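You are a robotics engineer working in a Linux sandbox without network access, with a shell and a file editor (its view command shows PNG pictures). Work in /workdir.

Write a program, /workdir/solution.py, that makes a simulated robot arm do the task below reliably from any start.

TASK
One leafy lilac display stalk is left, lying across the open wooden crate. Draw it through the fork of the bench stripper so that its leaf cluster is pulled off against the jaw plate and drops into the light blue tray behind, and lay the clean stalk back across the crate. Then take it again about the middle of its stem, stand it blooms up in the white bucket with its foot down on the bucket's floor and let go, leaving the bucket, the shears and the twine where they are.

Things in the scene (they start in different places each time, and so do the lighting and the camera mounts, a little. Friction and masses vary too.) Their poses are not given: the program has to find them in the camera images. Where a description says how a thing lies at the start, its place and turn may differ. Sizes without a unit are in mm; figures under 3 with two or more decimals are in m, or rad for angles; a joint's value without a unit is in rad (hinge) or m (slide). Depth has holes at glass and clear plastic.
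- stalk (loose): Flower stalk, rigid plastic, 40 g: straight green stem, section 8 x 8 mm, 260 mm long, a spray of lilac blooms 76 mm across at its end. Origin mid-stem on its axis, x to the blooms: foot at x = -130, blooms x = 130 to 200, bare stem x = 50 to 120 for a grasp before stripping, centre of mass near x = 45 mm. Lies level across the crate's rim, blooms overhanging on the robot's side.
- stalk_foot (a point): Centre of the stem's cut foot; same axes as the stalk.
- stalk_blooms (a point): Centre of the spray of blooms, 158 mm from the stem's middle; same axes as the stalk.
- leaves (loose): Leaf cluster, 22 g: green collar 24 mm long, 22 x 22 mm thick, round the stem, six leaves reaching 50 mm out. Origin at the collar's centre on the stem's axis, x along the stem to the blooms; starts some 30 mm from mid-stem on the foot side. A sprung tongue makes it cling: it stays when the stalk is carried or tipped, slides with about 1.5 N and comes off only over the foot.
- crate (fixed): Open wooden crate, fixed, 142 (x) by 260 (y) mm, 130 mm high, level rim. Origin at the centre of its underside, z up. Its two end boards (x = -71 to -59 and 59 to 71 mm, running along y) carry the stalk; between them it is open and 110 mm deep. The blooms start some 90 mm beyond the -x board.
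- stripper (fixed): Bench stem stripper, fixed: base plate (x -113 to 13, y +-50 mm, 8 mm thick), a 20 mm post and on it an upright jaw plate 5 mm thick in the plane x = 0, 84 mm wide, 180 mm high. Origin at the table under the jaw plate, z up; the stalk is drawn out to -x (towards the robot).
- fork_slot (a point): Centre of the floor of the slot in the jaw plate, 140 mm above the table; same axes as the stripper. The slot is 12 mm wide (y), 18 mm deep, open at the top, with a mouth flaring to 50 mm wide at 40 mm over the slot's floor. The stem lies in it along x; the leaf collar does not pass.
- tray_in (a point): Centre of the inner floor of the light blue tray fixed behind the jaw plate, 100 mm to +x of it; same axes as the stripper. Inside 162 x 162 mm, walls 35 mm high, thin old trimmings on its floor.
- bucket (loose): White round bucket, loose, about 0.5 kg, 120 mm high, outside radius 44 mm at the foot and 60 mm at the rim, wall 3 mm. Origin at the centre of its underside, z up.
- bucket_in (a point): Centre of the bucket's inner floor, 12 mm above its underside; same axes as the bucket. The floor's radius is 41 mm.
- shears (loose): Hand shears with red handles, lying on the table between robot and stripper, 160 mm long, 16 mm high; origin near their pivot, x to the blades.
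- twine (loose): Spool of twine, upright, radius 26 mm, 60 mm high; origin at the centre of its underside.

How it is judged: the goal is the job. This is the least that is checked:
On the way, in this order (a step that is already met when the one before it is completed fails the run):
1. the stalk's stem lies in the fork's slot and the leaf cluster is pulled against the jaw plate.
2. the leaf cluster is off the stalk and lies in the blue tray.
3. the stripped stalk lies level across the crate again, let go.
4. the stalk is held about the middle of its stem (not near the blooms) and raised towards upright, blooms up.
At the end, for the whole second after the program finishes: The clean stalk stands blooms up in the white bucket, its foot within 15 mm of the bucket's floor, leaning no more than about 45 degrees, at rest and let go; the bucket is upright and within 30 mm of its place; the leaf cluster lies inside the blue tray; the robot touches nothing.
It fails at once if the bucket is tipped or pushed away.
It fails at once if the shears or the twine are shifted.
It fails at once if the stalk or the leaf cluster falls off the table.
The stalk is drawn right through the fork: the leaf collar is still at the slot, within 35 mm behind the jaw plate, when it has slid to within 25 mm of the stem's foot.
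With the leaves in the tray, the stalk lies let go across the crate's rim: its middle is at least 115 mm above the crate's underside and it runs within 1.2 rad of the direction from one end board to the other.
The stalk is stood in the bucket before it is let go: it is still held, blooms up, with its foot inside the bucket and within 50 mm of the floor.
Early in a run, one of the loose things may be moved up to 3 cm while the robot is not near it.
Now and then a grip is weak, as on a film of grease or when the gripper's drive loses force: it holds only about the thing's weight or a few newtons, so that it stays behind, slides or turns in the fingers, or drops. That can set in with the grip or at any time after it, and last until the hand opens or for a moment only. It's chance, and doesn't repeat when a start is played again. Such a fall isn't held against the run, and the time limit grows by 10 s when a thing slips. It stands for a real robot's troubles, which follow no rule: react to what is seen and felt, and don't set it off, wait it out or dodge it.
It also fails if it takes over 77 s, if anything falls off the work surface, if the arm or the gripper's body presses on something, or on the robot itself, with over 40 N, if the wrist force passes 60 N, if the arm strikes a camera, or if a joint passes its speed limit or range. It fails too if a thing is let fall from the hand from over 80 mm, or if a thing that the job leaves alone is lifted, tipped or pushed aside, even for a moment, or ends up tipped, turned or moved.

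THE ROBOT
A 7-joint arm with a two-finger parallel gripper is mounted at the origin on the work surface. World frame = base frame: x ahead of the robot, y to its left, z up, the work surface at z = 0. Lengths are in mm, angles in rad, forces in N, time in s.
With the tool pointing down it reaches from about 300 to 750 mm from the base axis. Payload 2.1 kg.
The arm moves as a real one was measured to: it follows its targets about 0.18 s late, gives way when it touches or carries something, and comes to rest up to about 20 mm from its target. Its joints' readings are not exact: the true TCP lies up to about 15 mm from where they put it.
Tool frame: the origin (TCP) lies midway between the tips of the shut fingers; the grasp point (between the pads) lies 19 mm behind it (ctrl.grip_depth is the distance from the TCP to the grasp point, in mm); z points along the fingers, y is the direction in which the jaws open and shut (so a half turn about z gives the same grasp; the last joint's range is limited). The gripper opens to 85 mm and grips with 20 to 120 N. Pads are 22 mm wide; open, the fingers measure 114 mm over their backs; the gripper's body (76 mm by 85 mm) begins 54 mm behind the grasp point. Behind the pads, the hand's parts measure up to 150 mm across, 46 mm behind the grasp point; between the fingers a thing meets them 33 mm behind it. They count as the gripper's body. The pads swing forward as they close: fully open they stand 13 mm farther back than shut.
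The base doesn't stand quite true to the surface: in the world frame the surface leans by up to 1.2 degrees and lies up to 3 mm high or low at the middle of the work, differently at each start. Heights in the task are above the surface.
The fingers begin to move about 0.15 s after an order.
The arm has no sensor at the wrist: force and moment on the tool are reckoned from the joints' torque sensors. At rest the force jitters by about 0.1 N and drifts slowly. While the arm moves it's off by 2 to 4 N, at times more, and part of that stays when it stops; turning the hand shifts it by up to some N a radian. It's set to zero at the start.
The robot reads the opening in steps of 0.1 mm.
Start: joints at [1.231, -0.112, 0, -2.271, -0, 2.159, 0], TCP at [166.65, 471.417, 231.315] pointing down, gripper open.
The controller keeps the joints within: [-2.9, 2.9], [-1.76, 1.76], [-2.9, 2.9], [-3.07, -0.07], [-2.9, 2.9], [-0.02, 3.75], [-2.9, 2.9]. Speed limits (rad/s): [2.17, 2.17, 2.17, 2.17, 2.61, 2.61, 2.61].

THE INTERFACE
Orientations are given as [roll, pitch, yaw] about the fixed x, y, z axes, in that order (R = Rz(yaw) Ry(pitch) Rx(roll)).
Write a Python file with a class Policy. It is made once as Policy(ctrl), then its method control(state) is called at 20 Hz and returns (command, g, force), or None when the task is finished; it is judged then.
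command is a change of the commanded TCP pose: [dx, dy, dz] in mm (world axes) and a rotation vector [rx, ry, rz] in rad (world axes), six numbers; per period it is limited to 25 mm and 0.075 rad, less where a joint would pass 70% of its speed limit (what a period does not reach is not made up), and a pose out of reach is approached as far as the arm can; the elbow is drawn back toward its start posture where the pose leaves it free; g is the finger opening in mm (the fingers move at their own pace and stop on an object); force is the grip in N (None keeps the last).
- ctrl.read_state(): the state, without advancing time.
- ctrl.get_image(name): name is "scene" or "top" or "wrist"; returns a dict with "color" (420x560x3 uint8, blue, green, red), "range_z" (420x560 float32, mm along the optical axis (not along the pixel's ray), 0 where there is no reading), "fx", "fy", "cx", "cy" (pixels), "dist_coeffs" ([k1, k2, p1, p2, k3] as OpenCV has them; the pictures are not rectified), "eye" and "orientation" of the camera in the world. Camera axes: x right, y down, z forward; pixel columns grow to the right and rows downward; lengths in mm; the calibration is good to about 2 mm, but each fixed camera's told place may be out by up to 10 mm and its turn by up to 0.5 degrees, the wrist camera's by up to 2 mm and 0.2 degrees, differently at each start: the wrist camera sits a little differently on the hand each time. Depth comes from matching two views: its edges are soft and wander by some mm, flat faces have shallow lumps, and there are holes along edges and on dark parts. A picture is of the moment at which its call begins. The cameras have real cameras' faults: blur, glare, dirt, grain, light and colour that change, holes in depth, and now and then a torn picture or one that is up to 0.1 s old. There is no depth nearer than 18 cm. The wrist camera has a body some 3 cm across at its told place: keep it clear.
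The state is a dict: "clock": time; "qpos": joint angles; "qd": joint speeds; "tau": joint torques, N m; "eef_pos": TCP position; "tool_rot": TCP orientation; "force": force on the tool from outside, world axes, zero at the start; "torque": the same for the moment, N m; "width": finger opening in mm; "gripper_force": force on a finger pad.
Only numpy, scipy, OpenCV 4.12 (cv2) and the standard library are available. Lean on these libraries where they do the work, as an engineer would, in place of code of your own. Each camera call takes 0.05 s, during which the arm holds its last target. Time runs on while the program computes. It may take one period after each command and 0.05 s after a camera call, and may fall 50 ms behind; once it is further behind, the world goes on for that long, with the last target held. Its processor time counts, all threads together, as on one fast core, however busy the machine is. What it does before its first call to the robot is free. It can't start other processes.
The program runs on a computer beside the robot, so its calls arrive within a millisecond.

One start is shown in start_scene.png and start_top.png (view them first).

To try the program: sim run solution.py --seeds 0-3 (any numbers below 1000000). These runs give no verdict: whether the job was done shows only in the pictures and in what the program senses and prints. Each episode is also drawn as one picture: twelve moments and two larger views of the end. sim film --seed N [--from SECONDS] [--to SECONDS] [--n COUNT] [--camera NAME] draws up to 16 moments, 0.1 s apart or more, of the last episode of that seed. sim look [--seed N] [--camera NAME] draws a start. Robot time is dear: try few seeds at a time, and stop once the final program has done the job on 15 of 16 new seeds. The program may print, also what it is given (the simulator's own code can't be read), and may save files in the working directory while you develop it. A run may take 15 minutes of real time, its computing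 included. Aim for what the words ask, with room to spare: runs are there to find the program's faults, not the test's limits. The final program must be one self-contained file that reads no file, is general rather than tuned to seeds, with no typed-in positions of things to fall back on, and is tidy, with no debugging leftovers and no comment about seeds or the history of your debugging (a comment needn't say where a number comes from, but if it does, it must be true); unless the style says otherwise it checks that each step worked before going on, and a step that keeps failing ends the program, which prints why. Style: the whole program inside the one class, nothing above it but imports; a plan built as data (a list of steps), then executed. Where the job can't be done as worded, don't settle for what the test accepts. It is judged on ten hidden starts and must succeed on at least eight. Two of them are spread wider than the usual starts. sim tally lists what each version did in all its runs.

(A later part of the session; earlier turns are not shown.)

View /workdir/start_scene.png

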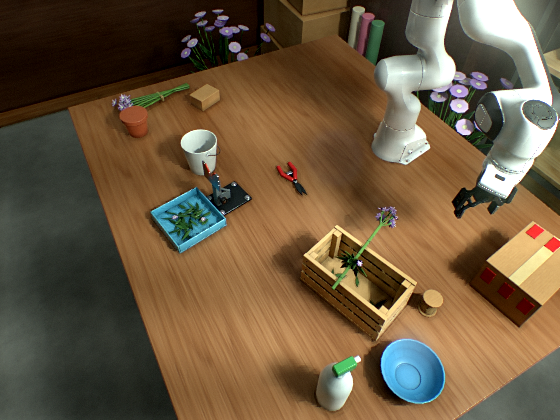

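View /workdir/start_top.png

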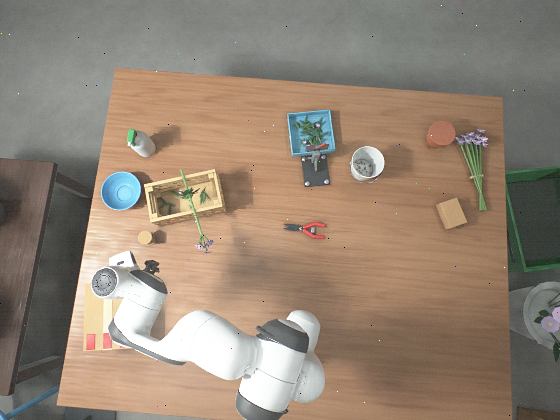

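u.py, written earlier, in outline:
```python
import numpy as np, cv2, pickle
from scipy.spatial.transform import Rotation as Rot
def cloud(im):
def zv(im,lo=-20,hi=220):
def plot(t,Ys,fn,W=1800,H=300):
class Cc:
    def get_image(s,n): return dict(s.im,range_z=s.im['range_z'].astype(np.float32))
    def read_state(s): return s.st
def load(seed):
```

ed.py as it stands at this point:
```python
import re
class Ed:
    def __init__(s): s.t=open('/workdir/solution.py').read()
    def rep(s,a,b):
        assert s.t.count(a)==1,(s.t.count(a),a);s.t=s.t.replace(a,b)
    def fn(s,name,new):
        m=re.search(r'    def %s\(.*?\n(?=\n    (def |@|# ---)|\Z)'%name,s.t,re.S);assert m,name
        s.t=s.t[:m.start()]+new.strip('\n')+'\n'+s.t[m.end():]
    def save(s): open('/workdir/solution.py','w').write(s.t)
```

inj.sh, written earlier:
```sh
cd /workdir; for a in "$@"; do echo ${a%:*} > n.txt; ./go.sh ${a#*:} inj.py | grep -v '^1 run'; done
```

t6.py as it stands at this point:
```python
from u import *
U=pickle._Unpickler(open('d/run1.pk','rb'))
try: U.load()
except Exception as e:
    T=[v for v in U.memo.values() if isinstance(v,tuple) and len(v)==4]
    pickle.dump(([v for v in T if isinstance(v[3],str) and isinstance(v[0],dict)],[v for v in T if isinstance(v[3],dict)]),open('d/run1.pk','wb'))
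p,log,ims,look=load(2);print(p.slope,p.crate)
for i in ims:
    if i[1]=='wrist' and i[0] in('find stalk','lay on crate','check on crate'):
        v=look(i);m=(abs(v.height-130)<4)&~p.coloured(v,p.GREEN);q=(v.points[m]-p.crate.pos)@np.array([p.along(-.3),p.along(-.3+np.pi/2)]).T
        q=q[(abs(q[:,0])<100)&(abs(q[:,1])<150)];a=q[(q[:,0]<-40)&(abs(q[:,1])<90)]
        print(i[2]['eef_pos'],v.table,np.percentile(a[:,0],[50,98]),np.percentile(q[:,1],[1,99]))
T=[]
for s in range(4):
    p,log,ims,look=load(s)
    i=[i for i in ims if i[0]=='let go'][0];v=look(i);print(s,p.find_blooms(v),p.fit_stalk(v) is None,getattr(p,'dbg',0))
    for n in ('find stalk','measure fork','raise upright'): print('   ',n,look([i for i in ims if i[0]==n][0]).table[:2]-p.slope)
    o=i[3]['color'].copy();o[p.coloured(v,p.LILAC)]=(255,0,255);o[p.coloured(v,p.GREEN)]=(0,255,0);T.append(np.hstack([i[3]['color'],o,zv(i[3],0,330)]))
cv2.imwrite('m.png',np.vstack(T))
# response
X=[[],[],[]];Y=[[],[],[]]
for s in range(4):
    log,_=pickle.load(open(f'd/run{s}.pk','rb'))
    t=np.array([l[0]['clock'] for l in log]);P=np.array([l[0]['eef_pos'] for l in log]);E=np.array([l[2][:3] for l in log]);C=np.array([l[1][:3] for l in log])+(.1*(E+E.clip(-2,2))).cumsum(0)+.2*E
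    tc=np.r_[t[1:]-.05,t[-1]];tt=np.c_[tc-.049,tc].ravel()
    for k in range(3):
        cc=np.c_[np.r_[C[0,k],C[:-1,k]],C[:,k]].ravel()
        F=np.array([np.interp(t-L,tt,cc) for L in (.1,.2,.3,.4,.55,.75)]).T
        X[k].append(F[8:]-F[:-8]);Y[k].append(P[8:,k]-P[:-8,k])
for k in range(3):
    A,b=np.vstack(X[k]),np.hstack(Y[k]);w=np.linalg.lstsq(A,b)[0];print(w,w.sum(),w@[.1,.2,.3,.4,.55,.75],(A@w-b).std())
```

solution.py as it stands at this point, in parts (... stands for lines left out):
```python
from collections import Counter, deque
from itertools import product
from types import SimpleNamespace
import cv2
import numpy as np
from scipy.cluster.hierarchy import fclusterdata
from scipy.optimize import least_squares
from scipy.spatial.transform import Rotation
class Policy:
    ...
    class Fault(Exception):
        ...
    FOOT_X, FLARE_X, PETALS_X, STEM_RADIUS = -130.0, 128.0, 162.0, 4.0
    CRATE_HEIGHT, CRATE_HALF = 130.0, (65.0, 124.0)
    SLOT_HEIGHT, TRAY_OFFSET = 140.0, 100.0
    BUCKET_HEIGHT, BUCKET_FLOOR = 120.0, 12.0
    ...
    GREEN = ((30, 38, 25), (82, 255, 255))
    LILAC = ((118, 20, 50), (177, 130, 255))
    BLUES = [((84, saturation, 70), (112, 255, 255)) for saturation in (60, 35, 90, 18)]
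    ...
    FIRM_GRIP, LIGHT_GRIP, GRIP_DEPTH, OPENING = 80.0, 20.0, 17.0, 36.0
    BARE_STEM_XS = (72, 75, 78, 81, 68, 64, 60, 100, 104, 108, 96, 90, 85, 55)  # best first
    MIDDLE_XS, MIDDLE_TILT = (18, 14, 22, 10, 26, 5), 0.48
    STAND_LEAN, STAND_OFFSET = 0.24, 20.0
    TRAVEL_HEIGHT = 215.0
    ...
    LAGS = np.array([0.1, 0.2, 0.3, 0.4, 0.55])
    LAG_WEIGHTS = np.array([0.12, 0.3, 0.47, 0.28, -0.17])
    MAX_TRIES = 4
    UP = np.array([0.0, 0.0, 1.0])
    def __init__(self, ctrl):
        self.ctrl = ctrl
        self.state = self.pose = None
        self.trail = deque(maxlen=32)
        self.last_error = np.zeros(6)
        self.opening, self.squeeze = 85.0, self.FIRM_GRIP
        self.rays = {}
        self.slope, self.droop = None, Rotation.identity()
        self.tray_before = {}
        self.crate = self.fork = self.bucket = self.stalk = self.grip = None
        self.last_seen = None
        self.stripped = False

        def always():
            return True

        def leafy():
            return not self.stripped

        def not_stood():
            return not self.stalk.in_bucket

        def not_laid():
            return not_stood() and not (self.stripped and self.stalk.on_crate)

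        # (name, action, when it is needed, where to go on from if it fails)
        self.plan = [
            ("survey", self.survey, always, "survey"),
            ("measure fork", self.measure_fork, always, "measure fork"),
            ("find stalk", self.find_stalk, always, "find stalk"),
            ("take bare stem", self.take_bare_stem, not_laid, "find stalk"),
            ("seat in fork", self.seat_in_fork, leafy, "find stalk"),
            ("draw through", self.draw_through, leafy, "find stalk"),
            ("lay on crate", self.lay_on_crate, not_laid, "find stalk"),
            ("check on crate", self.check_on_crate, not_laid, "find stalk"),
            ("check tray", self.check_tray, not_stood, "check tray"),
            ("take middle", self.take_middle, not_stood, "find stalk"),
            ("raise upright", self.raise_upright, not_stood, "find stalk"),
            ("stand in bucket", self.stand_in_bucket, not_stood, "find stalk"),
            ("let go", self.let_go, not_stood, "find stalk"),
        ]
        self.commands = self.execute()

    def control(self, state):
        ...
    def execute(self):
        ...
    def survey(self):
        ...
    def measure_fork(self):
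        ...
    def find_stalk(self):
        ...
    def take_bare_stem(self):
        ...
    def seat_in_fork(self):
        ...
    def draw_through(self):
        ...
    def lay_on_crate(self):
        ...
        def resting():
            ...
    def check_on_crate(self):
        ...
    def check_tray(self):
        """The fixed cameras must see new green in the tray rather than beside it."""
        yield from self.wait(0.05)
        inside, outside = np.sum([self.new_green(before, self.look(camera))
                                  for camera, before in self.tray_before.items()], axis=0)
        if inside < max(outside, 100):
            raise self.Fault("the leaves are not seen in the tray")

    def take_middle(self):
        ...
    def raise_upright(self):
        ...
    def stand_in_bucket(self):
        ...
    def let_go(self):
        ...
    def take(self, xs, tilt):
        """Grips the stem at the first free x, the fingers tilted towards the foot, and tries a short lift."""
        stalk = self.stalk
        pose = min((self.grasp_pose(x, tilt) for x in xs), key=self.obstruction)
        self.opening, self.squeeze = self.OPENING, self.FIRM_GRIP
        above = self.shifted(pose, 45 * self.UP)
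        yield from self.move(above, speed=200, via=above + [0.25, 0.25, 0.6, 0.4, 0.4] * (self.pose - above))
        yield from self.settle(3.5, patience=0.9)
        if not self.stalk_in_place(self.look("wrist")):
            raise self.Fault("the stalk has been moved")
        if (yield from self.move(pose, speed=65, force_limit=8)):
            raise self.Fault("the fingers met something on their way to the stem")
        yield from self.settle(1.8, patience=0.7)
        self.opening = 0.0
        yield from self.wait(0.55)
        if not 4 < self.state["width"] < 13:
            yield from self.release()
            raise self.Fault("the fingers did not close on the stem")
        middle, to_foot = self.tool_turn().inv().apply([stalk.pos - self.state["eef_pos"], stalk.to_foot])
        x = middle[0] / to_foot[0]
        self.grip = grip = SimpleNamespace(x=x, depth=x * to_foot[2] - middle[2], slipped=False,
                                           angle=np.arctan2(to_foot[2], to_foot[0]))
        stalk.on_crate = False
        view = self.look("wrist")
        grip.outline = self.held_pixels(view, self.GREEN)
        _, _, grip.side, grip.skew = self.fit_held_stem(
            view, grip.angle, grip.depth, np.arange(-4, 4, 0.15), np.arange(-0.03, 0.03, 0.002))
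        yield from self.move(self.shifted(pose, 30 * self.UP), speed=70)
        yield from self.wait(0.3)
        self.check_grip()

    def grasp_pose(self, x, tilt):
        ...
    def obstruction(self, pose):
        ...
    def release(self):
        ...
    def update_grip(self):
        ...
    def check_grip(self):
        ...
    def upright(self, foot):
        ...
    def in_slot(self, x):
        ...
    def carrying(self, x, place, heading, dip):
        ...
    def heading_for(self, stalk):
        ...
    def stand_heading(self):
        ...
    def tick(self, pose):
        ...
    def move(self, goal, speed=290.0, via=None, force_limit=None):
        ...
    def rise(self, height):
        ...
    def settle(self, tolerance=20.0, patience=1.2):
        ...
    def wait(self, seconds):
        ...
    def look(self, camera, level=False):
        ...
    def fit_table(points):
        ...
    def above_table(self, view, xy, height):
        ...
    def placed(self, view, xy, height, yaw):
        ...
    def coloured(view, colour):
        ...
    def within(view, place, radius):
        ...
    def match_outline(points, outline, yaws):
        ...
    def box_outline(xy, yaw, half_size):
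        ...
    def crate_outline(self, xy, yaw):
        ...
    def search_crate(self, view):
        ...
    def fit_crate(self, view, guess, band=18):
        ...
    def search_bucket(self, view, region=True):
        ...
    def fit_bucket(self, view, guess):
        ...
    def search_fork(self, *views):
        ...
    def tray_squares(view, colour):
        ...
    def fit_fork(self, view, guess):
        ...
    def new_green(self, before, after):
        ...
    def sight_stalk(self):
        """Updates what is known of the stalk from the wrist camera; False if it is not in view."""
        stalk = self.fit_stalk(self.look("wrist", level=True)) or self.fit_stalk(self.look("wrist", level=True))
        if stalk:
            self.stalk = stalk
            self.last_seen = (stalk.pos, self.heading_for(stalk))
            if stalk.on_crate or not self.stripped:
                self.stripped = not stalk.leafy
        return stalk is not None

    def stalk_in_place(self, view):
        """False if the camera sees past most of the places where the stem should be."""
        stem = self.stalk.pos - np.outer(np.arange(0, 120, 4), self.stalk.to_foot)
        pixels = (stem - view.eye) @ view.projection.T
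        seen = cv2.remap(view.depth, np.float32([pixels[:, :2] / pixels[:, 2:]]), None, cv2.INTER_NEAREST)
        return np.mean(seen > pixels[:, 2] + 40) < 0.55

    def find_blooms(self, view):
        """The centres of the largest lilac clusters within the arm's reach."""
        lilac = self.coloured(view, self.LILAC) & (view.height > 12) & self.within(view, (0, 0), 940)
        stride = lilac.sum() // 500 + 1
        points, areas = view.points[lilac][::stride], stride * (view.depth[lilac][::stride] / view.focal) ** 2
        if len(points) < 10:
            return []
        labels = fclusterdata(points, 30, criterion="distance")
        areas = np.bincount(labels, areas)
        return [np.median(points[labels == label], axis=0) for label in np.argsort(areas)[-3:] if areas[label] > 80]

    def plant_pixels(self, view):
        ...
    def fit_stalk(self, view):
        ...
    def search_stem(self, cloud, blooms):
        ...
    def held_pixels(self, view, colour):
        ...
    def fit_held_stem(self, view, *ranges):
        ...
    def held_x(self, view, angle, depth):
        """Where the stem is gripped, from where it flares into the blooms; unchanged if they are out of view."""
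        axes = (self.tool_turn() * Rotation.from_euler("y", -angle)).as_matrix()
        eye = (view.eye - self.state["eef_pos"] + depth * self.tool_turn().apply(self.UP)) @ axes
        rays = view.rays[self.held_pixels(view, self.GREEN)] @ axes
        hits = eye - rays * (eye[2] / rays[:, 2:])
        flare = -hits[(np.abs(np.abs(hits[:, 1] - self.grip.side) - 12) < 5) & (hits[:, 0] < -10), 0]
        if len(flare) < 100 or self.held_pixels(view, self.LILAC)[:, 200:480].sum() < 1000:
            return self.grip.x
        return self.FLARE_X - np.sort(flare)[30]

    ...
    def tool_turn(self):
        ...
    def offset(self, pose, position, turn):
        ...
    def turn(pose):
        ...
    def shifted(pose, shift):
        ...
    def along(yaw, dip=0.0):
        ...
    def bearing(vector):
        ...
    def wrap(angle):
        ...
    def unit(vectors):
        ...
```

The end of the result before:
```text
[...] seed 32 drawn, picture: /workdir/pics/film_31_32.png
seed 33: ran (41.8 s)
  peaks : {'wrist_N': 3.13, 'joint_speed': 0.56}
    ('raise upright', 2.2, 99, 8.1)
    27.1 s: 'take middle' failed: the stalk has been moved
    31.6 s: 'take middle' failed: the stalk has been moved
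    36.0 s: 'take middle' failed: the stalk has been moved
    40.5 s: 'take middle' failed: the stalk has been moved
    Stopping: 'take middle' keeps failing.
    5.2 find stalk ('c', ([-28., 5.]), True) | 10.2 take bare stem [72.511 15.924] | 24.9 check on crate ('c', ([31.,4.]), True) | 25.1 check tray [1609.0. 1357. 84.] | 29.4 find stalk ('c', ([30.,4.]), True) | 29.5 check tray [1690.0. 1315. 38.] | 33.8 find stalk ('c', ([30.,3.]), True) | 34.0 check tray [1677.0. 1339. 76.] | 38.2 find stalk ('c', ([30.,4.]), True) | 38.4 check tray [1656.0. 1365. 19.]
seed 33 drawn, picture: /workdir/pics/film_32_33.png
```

```bash
cd /workdir; cat > mm.py <<'E'
from u import *
import sys
T=[]
for a in sys.argv[1:]:
    s,t0,t1,*z=a.split(':')
    log,ims=pickle.load(open(f'd/run{s}.pk','rb'));last=-9
    for i in ims:
        t=i[2]['clock']
        if float(t0)<t<float(t1) and i[1]=='wrist' and t-last>.3:
            last=t;o=cv2.resize(i[3]['color'],(360,270));cv2.putText(o,'%s %s %.1f'%(s,i[0],t),(3,15),0,.5,(0,255,255));T.append(o)
            if z: T.append(cv2.resize(zv(i[3]),(360,270)))
while len(T)%5: T.append(T[0]*0)
cv2.imwrite('m.png',np.vstack([np.hstack(T[k:k+5]) for k in range(0,len(T),5)]))
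E
python3 mm.py 33:26:28:z 32:16:44 30:13:23 31:32:43
```

View /workdir/m.png

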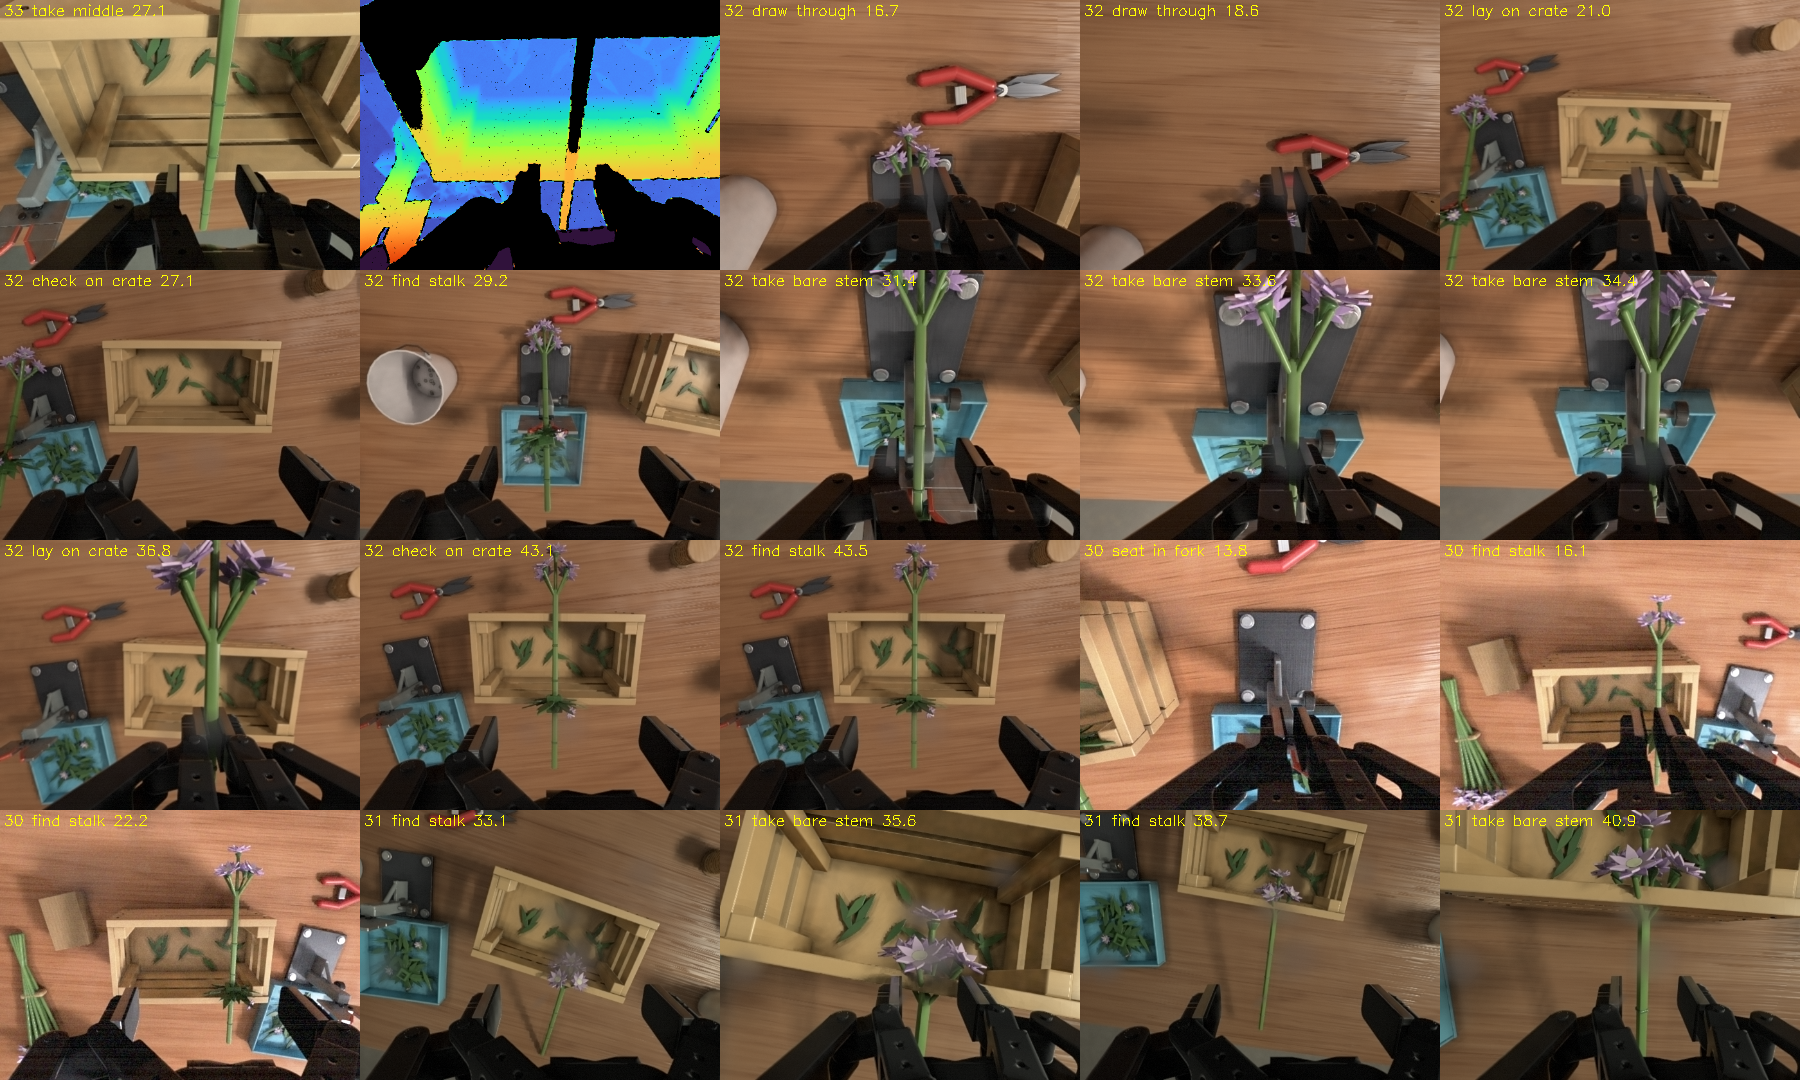

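```bash
cd /workdir; cat > e7.py <<'E'
from ed import *
e=Ed()
e.fn('stalk_in_place','''
    def stalk_in_place(self, view):
        """False if the camera sees past the stem's expected place, and past those just beside it."""
        stem = self.stalk.pos - np.outer(np.arange(0, 120, 4), self.stalk.to_foot)
        shifts = np.outer(np.arange(-9, 10, 3), self.unit(np.cross(self.stalk.to_foot, self.UP)))
        pixels = (stem + shifts[:, None] - view.eye) @ view.projection.T
        seen = cv2.remap(view.depth, np.float32(pixels[..., :2] / pixels[..., 2:]), None, cv2.INTER_NEAREST)
        return np.mean(seen > pixels[..., 2] + 40, axis=1).min() < 0.4
''')
e.rep("        self.stripped = False\n","        self.stripped = self.leaves_in_tray = False\n")
e.rep('''            if stalk.on_crate or not self.stripped:
                self.stripped = not stalk.leafy
''','''            self.stripped = self.leaves_in_tray or not stalk.leafy
''')
e.rep('''not seen in the tray")
''','''not seen in the tray")
        self.leaves_in_tray = True
''')
e.rep('''self.check_tray, not_stood,''','''self.check_tray, lambda: not self.leaves_in_tray,''')
e.rep("[:, 200:480]","[:250, 200:480]")
e.rep("above = self.shifted(pose, 45 * self.UP)","above = self.shifted(pose, max(45, 0 if stalk.on_crate else 195 - pose[2]) * self.UP)")
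e.rep("(view.height > 12)","(view.height > 6)")
e.save()
E
python3 e7.py; python3 - <<'E'
from u import *
p,log,ims,look=load(25)
for i in ims:
    if i[0]=='find stalk' and 35<i[2]['clock']<48:
        look(i);v=p.look('wrist',True);L=p.coloured(v,p.LILAC)&p.within(v,p.bucket,80);print(L.sum(),(v.depth[L]**2).sum()/v.focal**2,p.find_blooms(v),p.fit_stalk(v) is None)
p,log,ims,look=load(24);print([int(p.held_pixels(look(i),p.LILAC)[:250,200:480].sum()) for i in ims if i[2]['width']<10])
for s in (30,31,32,33):
  p,log,ims,look=load(s)
  for i in ims:
    if i[1]!='wrist': continue
    v=look(i)
    if i[2]['width']>80 and i[0]!='measure fork': p.sight_stalk()
    if 30<i[2]['width']<40:
        q=p.stalk.pos.copy();o=''
        for d in range(-24,25,3): p.stalk.pos=q+d*p.unit(np.cross(p.stalk.to_foot,p.UP));o+='.#'[int(p.stalk_in_place(v))]
        print(s,i[0][:9],o,i[2]['qpos'].round(1))
E
sed -i "s/^CASES=.*/CASES=[('seat in fork',.9,99,7.98),('raise upright',.6,99,7.985),('draw through',.5,.6,9),('draw through',.5,99,7.975)]/" inj.py; bash inj.sh 0:30 1:33 2:32 3:31
```

```text
112 184.37227 [array([439.3  , 390.563,  59.604], dtype=float32)] True
126 205.75322 [array([441.541, 389.54 ,  60.568], dtype=float32)] True
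132 294.70108 [array([442.721, 379.965,  59.034], dtype=float32)] True
135 298.07196 [array([442.658, 372.338,  60.511], dtype=float32)] True
128 232.33806 [array([438.524, 389.39 ,  58.242], dtype=float32)] True
122 221.8745 [array([437.934, 389.578,  57.527], dtype=float32)] True
0 0.0 [] True
0 0.0 [] True
213 464.72092 [array([436.804, 370.396,  59.674], dtype=float32)] True
213 462.37534 [array([438.577, 370.037,  60.501], dtype=float32)] True
[4285, 4695, 3770, 4339, 4922, 4694, 0, 0, 0, 26, 122]
30 take bare .....#########... [-0.5  0.2 -0.2 -2.1  0.1  2.3 -0.9]
30 take bare #...############# [-0.6  0.   0.  -2.3 -0.   2.3 -0.6]
30 take midd ....#########.... [-0.7  0.2  0.1 -2.2  0.7  2.7 -1.3]
31 take bare ....############# [ 0.4  0.   0.  -2.3 -0.   2.4  0.4]
31 take midd ..#########...... [ 0.4  0.2 -0.1 -2.3 -0.6  2.9  0.9]
31 take bare ################# [ 0.3  1.1  0.  -0.5  0.   1.3  0.2]
31 take bare ....############# [ 0.3  1.2  0.  -0.5 -0.   1.5  0.3]
31 take midd ..#########...... [ 0.4  0.2 -0.1 -2.3 -0.6  2.9  0.9]
32 take bare ....#########.... [ 0.4  0.1  0.  -2.3 -0.   2.3  0.6]
32 take bare .....#########... [-0.1  0.2  0.2 -2.4  1.4  3.2 -1.4]
32 take bare ...############## [ 0.4  0.1  0.  -2.2 -0.3  2.6  0.8]
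32 take bare ...############## [ 0.4  0.1  0.  -2.2 -0.3  2.6  0.8]
33 take bare ...############## [ 0.4 -0.   0.1 -2.4  0.   2.4  0.8]
33 take midd ..#########...... [ 0.4  0.1  0.  -2.3 -0.8  2.8  1.2]
33 take midd ..#########...... [ 0.4  0.1 -0.  -2.4 -0.8  2.8  1.2]
33 take midd ..#########...... [ 0.4  0.1 -0.  -2.4 -0.7  2.8  1.2]
33 take midd ..#########...... [ 0.4  0.1 -0.  -2.4 -0.8  2.8  1.2]
seed 30: ran (64.96 s, 0.06 s of it while the program computed)
  peaks : {'wrist_N': 47.57, 'joint_speed': 0.61}
    ('seat in fork', 0.9, 99, 7.98)
    10.2 s: 'take bare stem' failed: the stalk slipped out of the fingers
       grip seat in fork 20.6 [ 0.005 70.791  0.   ] [  0.005 109.497   1.   ]
    20.6 s: 'seat in fork' failed: the stalk moved in the fingers
       grip find stalk 23.0 [  0.005 109.497   1.   ] [ 0.005 45.554  1.   ]
       grip seat in fork 37.5 [ 0.352 71.463  0.   ] [ 0.352 80.288  1.   ]
    37.5 s: 'seat in fork' failed: the stalk moved in the fingers
       grip find stalk 39.7 [ 0.352 80.288  1.   ] [  0.352 108.957   1.   ]
    63.1 s: 'check tray' failed: the leaves are not seen in the tray
    63.2 s: 'check tray' failed: the leaves are not seen in the tray
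    63.4 s: 'check tray' failed: the leaves are not seen in the tray
    63.5 s: 'check tray' failed: the leaves are not seen in the tray
    Stopping: 'check tray' keeps failing.
    5.3 find stalk ('c', ([-29., 3.]), True) | 12.2 find stalk ('c', ([-30., 3.]), True) | 16.9 take bare stem [70.791 17.343] | 29.2 find stalk ('c', ([-32., -19.]), False) | 34.0 take bare stem [71.463 15.786] | 48.5 find stalk ('c', ([-141.,-35.]), False) | 55.0 take bare stem [72.102 18.801] | 63.0 check on crate ('c', ([26.,3.]), True)
seed 30 drawn, picture: /workdir/pics/film_33_30.png
seed 33: stopped at 77.00 s: out of time (77.0 s, 0.07 s of it while the program computed)
  peaks : {'wrist_N': 28.91, 'joint_speed': 0.63}
    ('raise upright', 0.6, 99, 7.985)
       grip raise upright 34.7 [ 0.486 14.495  0.   ] [ 0.486 14.495  1.   ]
    34.7 s: 'raise upright' failed: the stalk moved in the fingers
    5.2 find stalk ('c', ([-28., 5.]), True) | 10.2 take bare stem [72.511 15.924] | 24.9 check on crate ('c', ([31.,4.]), True) | 25.1 check tray [1609.0. 1357. 84.] | 30.1 take middle [14.495 16.481] | 44.5 find stalk ('c', ([-24., -29.]), False) | 51.8 take bare stem [50.083 21.542] | 61.0 check on crate ('c', ([13.,4.]), True) | 66.0 take middle [14.402 16.12 ] | 75.7 stand in bucket -1.1
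seed 33 drawn, picture: /workdir/pics/film_34_33.png
seed 32: ran (59.7 s)
  peaks : {'wrist_N': 4.85, 'joint_speed': 0.71}
    ('draw through', 0.5, 0.6, 9)
       grip seat in fork 13.9 [ 0.003 72.393  0.   ] [ 0.18  72.393  0.   ]
    16.6 s: 'draw through' failed: the stalk slipped out of the fingers
    Done: the clean stalk stands in the bucket.
    5.3 find stalk ('c', ([-30., 3.]), True) | 10.4 take bare stem [72.393 16.133] | 18.8 find stalk ('c', ([91.,7.]), False) | 24.9 take bare stem [72.4617.048] | 40.5 check on crate ('c', ([31.,4.]), True) | 40.6 check tray [591. 0. 716. 0.] | 45.3 take middle [14.561 16.743] | 55.0 stand in bucket -0.1 | 58.4 let go ('lean', 41.4, ([-11.,36.,15.]))
seed 32 drawn, picture: /workdir/pics/film_35_32.png
seed 31: ran (66.5 s, 0.05 s of it while the program computed)
  peaks : {'wrist_N': 5.07, 'joint_speed': 0.62}
    ('draw through', 0.5, 99, 7.975)
    10.1 s: 'take bare stem' failed: the stalk slipped out of the fingers
       grip draw through 24.3 [ 0.007 70.15   0.   ] [ 0.007 72.49   1.   ]
       grip lay on crate 26.7 [ 0.007 72.49   1.   ] [  0.007 106.477   1.   ]
    33.2 s: 'check on crate' failed: the stalk does not lie across the crate
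    Done: the clean stalk stands in the bucket.
    5.2 find stalk ('c', ([-32., 3.]), True) | 11.8 find stalk ('c', ([-29., 2.]), True) | 16.1 take bare stem [70.1517.123] | 34.5 find stalk ('c', ([-34., -19.]), False) | 39.2 take bare stem [71.018 15.917] | 47.0 check on crate ('c', ([39.,4.]), True) | 47.2 check tray [1279.0.922. 52.] | 52.2 take middle [14.855 17.263] | 61.7 stand in bucket -3.5 | 65.1 let go ('lean', 40.0, ([-14.,22.,24.]))
seed 31 drawn, picture: /workdir/pics/film_36_31.png
```

```bash
cd /workdir; python3 mm.py 30:20:49 33:34:45 31:22:35; sim film --seed 30 --from 20.5 --to 28 --n 12 --camera scene;  sim film --seed 33 --from 34.5 --to 43.5 --n 12 --camera scene; python3 - <<'E'
from u import *
import glob
for s in (30,33):
    log,_=pickle.load(open(f'd/run{s}.pk','rb'));print([(round(l[0]['clock'],1),l[3][:6],l[0]['force'].round().tolist()) for l in log if np.linalg.norm(l[0]['force'])>15][::3])
a=[cv2.imread(sorted(glob.glob(f'pics/part_*_{s}.png'))[-1]) for s in (30,33)]
T=[cv2.resize(im[r*225:,c*300:][y:y+120,x:x+120],(300,300),interpolation=cv2.INTER_CUBIC) for im,(x,y) in zip(a,[(70,15),(100,60)]) for r in range(3) for c in range(4)]
cv2.imwrite('p.png',np.vstack([np.hstack(T[k:k+6]) for k in range(0,24,6)]))
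E
```

View /workdir/m.png

View /workdir/p.png

```text
picture: /workdir/pics/part_3_30.png
picture: /workdir/pics/part_4_33.png
[(18.9, 'seat i', [-6.0, -15.0, 0.0]), (19.1, 'seat i', [-10.0, -18.0, 6.0]), (19.2, 'seat i', [-12.0, -22.0, 8.0]), (19.4, 'seat i', [-12.0, -21.0, 7.0]), (19.6, 'seat i', [-10.0, -19.0, 6.0]), (19.7, 'seat i', [-10.0, -19.0, 4.0]), (19.9, 'seat i', [-12.0, -21.0, 5.0]), (20.0, 'seat i', [-11.0, -20.0, 4.0]), (20.1, 'seat i', [-11.0, -19.0, 3.0]), (20.3, 'seat i', [-11.0, -19.0, 4.0]), (20.4, 'seat i', [-12.0, -20.0, 2.0]), (20.6, 'find s', [-12.0, -20.0, 2.0]), (20.9, 'find s', [-12.0, -20.0, 2.0]), (21.0, 'find s', [-9.0, -20.0, -6.0]), (21.1, 'find s', [-9.0, -18.0, -14.0]), (21.3, 'find s', [-13.0, -15.0, -16.0]), (21.4, 'find s', [-10.0, -16.0, -12.0]), (35.3, 'seat i', [-16.0, -17.0, -6.0]), (35.5, 'seat i', [-24.0, -27.0, -3.0]), (35.6, 'seat i', [-27.0, -34.0, -0.0]), (35.8, 'seat i', [-25.0, -35.0, -3.0]), (35.9, 'seat i', [-26.0, -32.0, 2.0]), (36.0, 'seat i', [-32.0, -29.0, 12.0]), (36.2, 'seat i', [-33.0, -28.0, 19.0]), (36.4, 'seat i', [-31.0, -30.0, 16.0]), (36.5, 'seat i', [-25.0, -28.0, 13.0]), (36.6, 'seat i', [-27.0, -27.0, 13.0]), (36.8, 'seat i', [-27.0, -26.0, 14.0]), (37.0, 'seat i', [-27.0, -25.0, 14.0]), (37.1, 'seat i', [-26.0, -25.0, 13.0]), (37.2, 'seat i', [-25.0, -25.0, 13.0]), (37.4, 'seat i', [-23.0, -24.0, 11.0]), (37.6, 'find s', [-22.0, -25.0, 11.0]), (37.8, 'find s', [-20.0, -25.0, 4.0]), (38.0, 'find s', [-14.0, -27.0, -8.0]), (38.1, 'find s', [-14.0, -24.0, -13.0]), (38.2, 'find s', [-17.0, -19.0, -17.0]), (42.4, 'find s', [5.0, 2.0, 15.0]), (42.5, 'find s', [6.0, 2.0, 17.0]), (42.7, 'find s', [6.0, 3.0, 20.0]), (42.9, 'find s', [7.0, 3.0, 22.0]), (43.0, 'find s', [7.0, 3.0, 22.0]), (43.1, 'find s', [6.0, 3.0, 22.0]), (43.3, 'find s', [5.0, 3.0, 25.0]), (43.5, 'find s', [3.0, 4.0, 27.0]), (43.6, 'find s', [3.0, 5.0, 29.0]), (43.8, 'find s', [3.0, 5.0, 29.0]), (43.9, 'find s', [3.0, 5.0, 29.0]), (44.0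, 'find s', [3.0, 4.0, 28.0]), (44.4, 'find s', [-2.0, 9.0, 28.0])]
[(39.8, 'find s', [-4.0, -0.0, 17.0]), (39.9, 'find s', [-7.0, -0.0, 22.0]), (40.0, 'find s', [-7.0, -0.0, 24.0]), (40.2, 'find s', [-7.0, -0.0, 23.0]), (40.4, 'find s', [-7.0, -1.0, 23.0]), (40.5, 'find s', [-7.0, -0.0, 23.0]), (40.6, 'find s', [-7.0, -1.0, 23.0]), (40.8, 'find s', [-7.0, -1.0, 23.0]), (41.0, 'find s', [-6.0, -1.0, 23.0]), (41.1, 'find s', [-6.0, -0.0, 23.0]), (41.2, 'find s', [-7.0, -1.0, 25.0]), (41.4, 'find s', [-7.0, -1.0, 26.0]), (41.5, 'find s', [-7.0, -1.0, 26.0]), (41.7, 'find s', [-7.0, -1.0, 25.0])]
```

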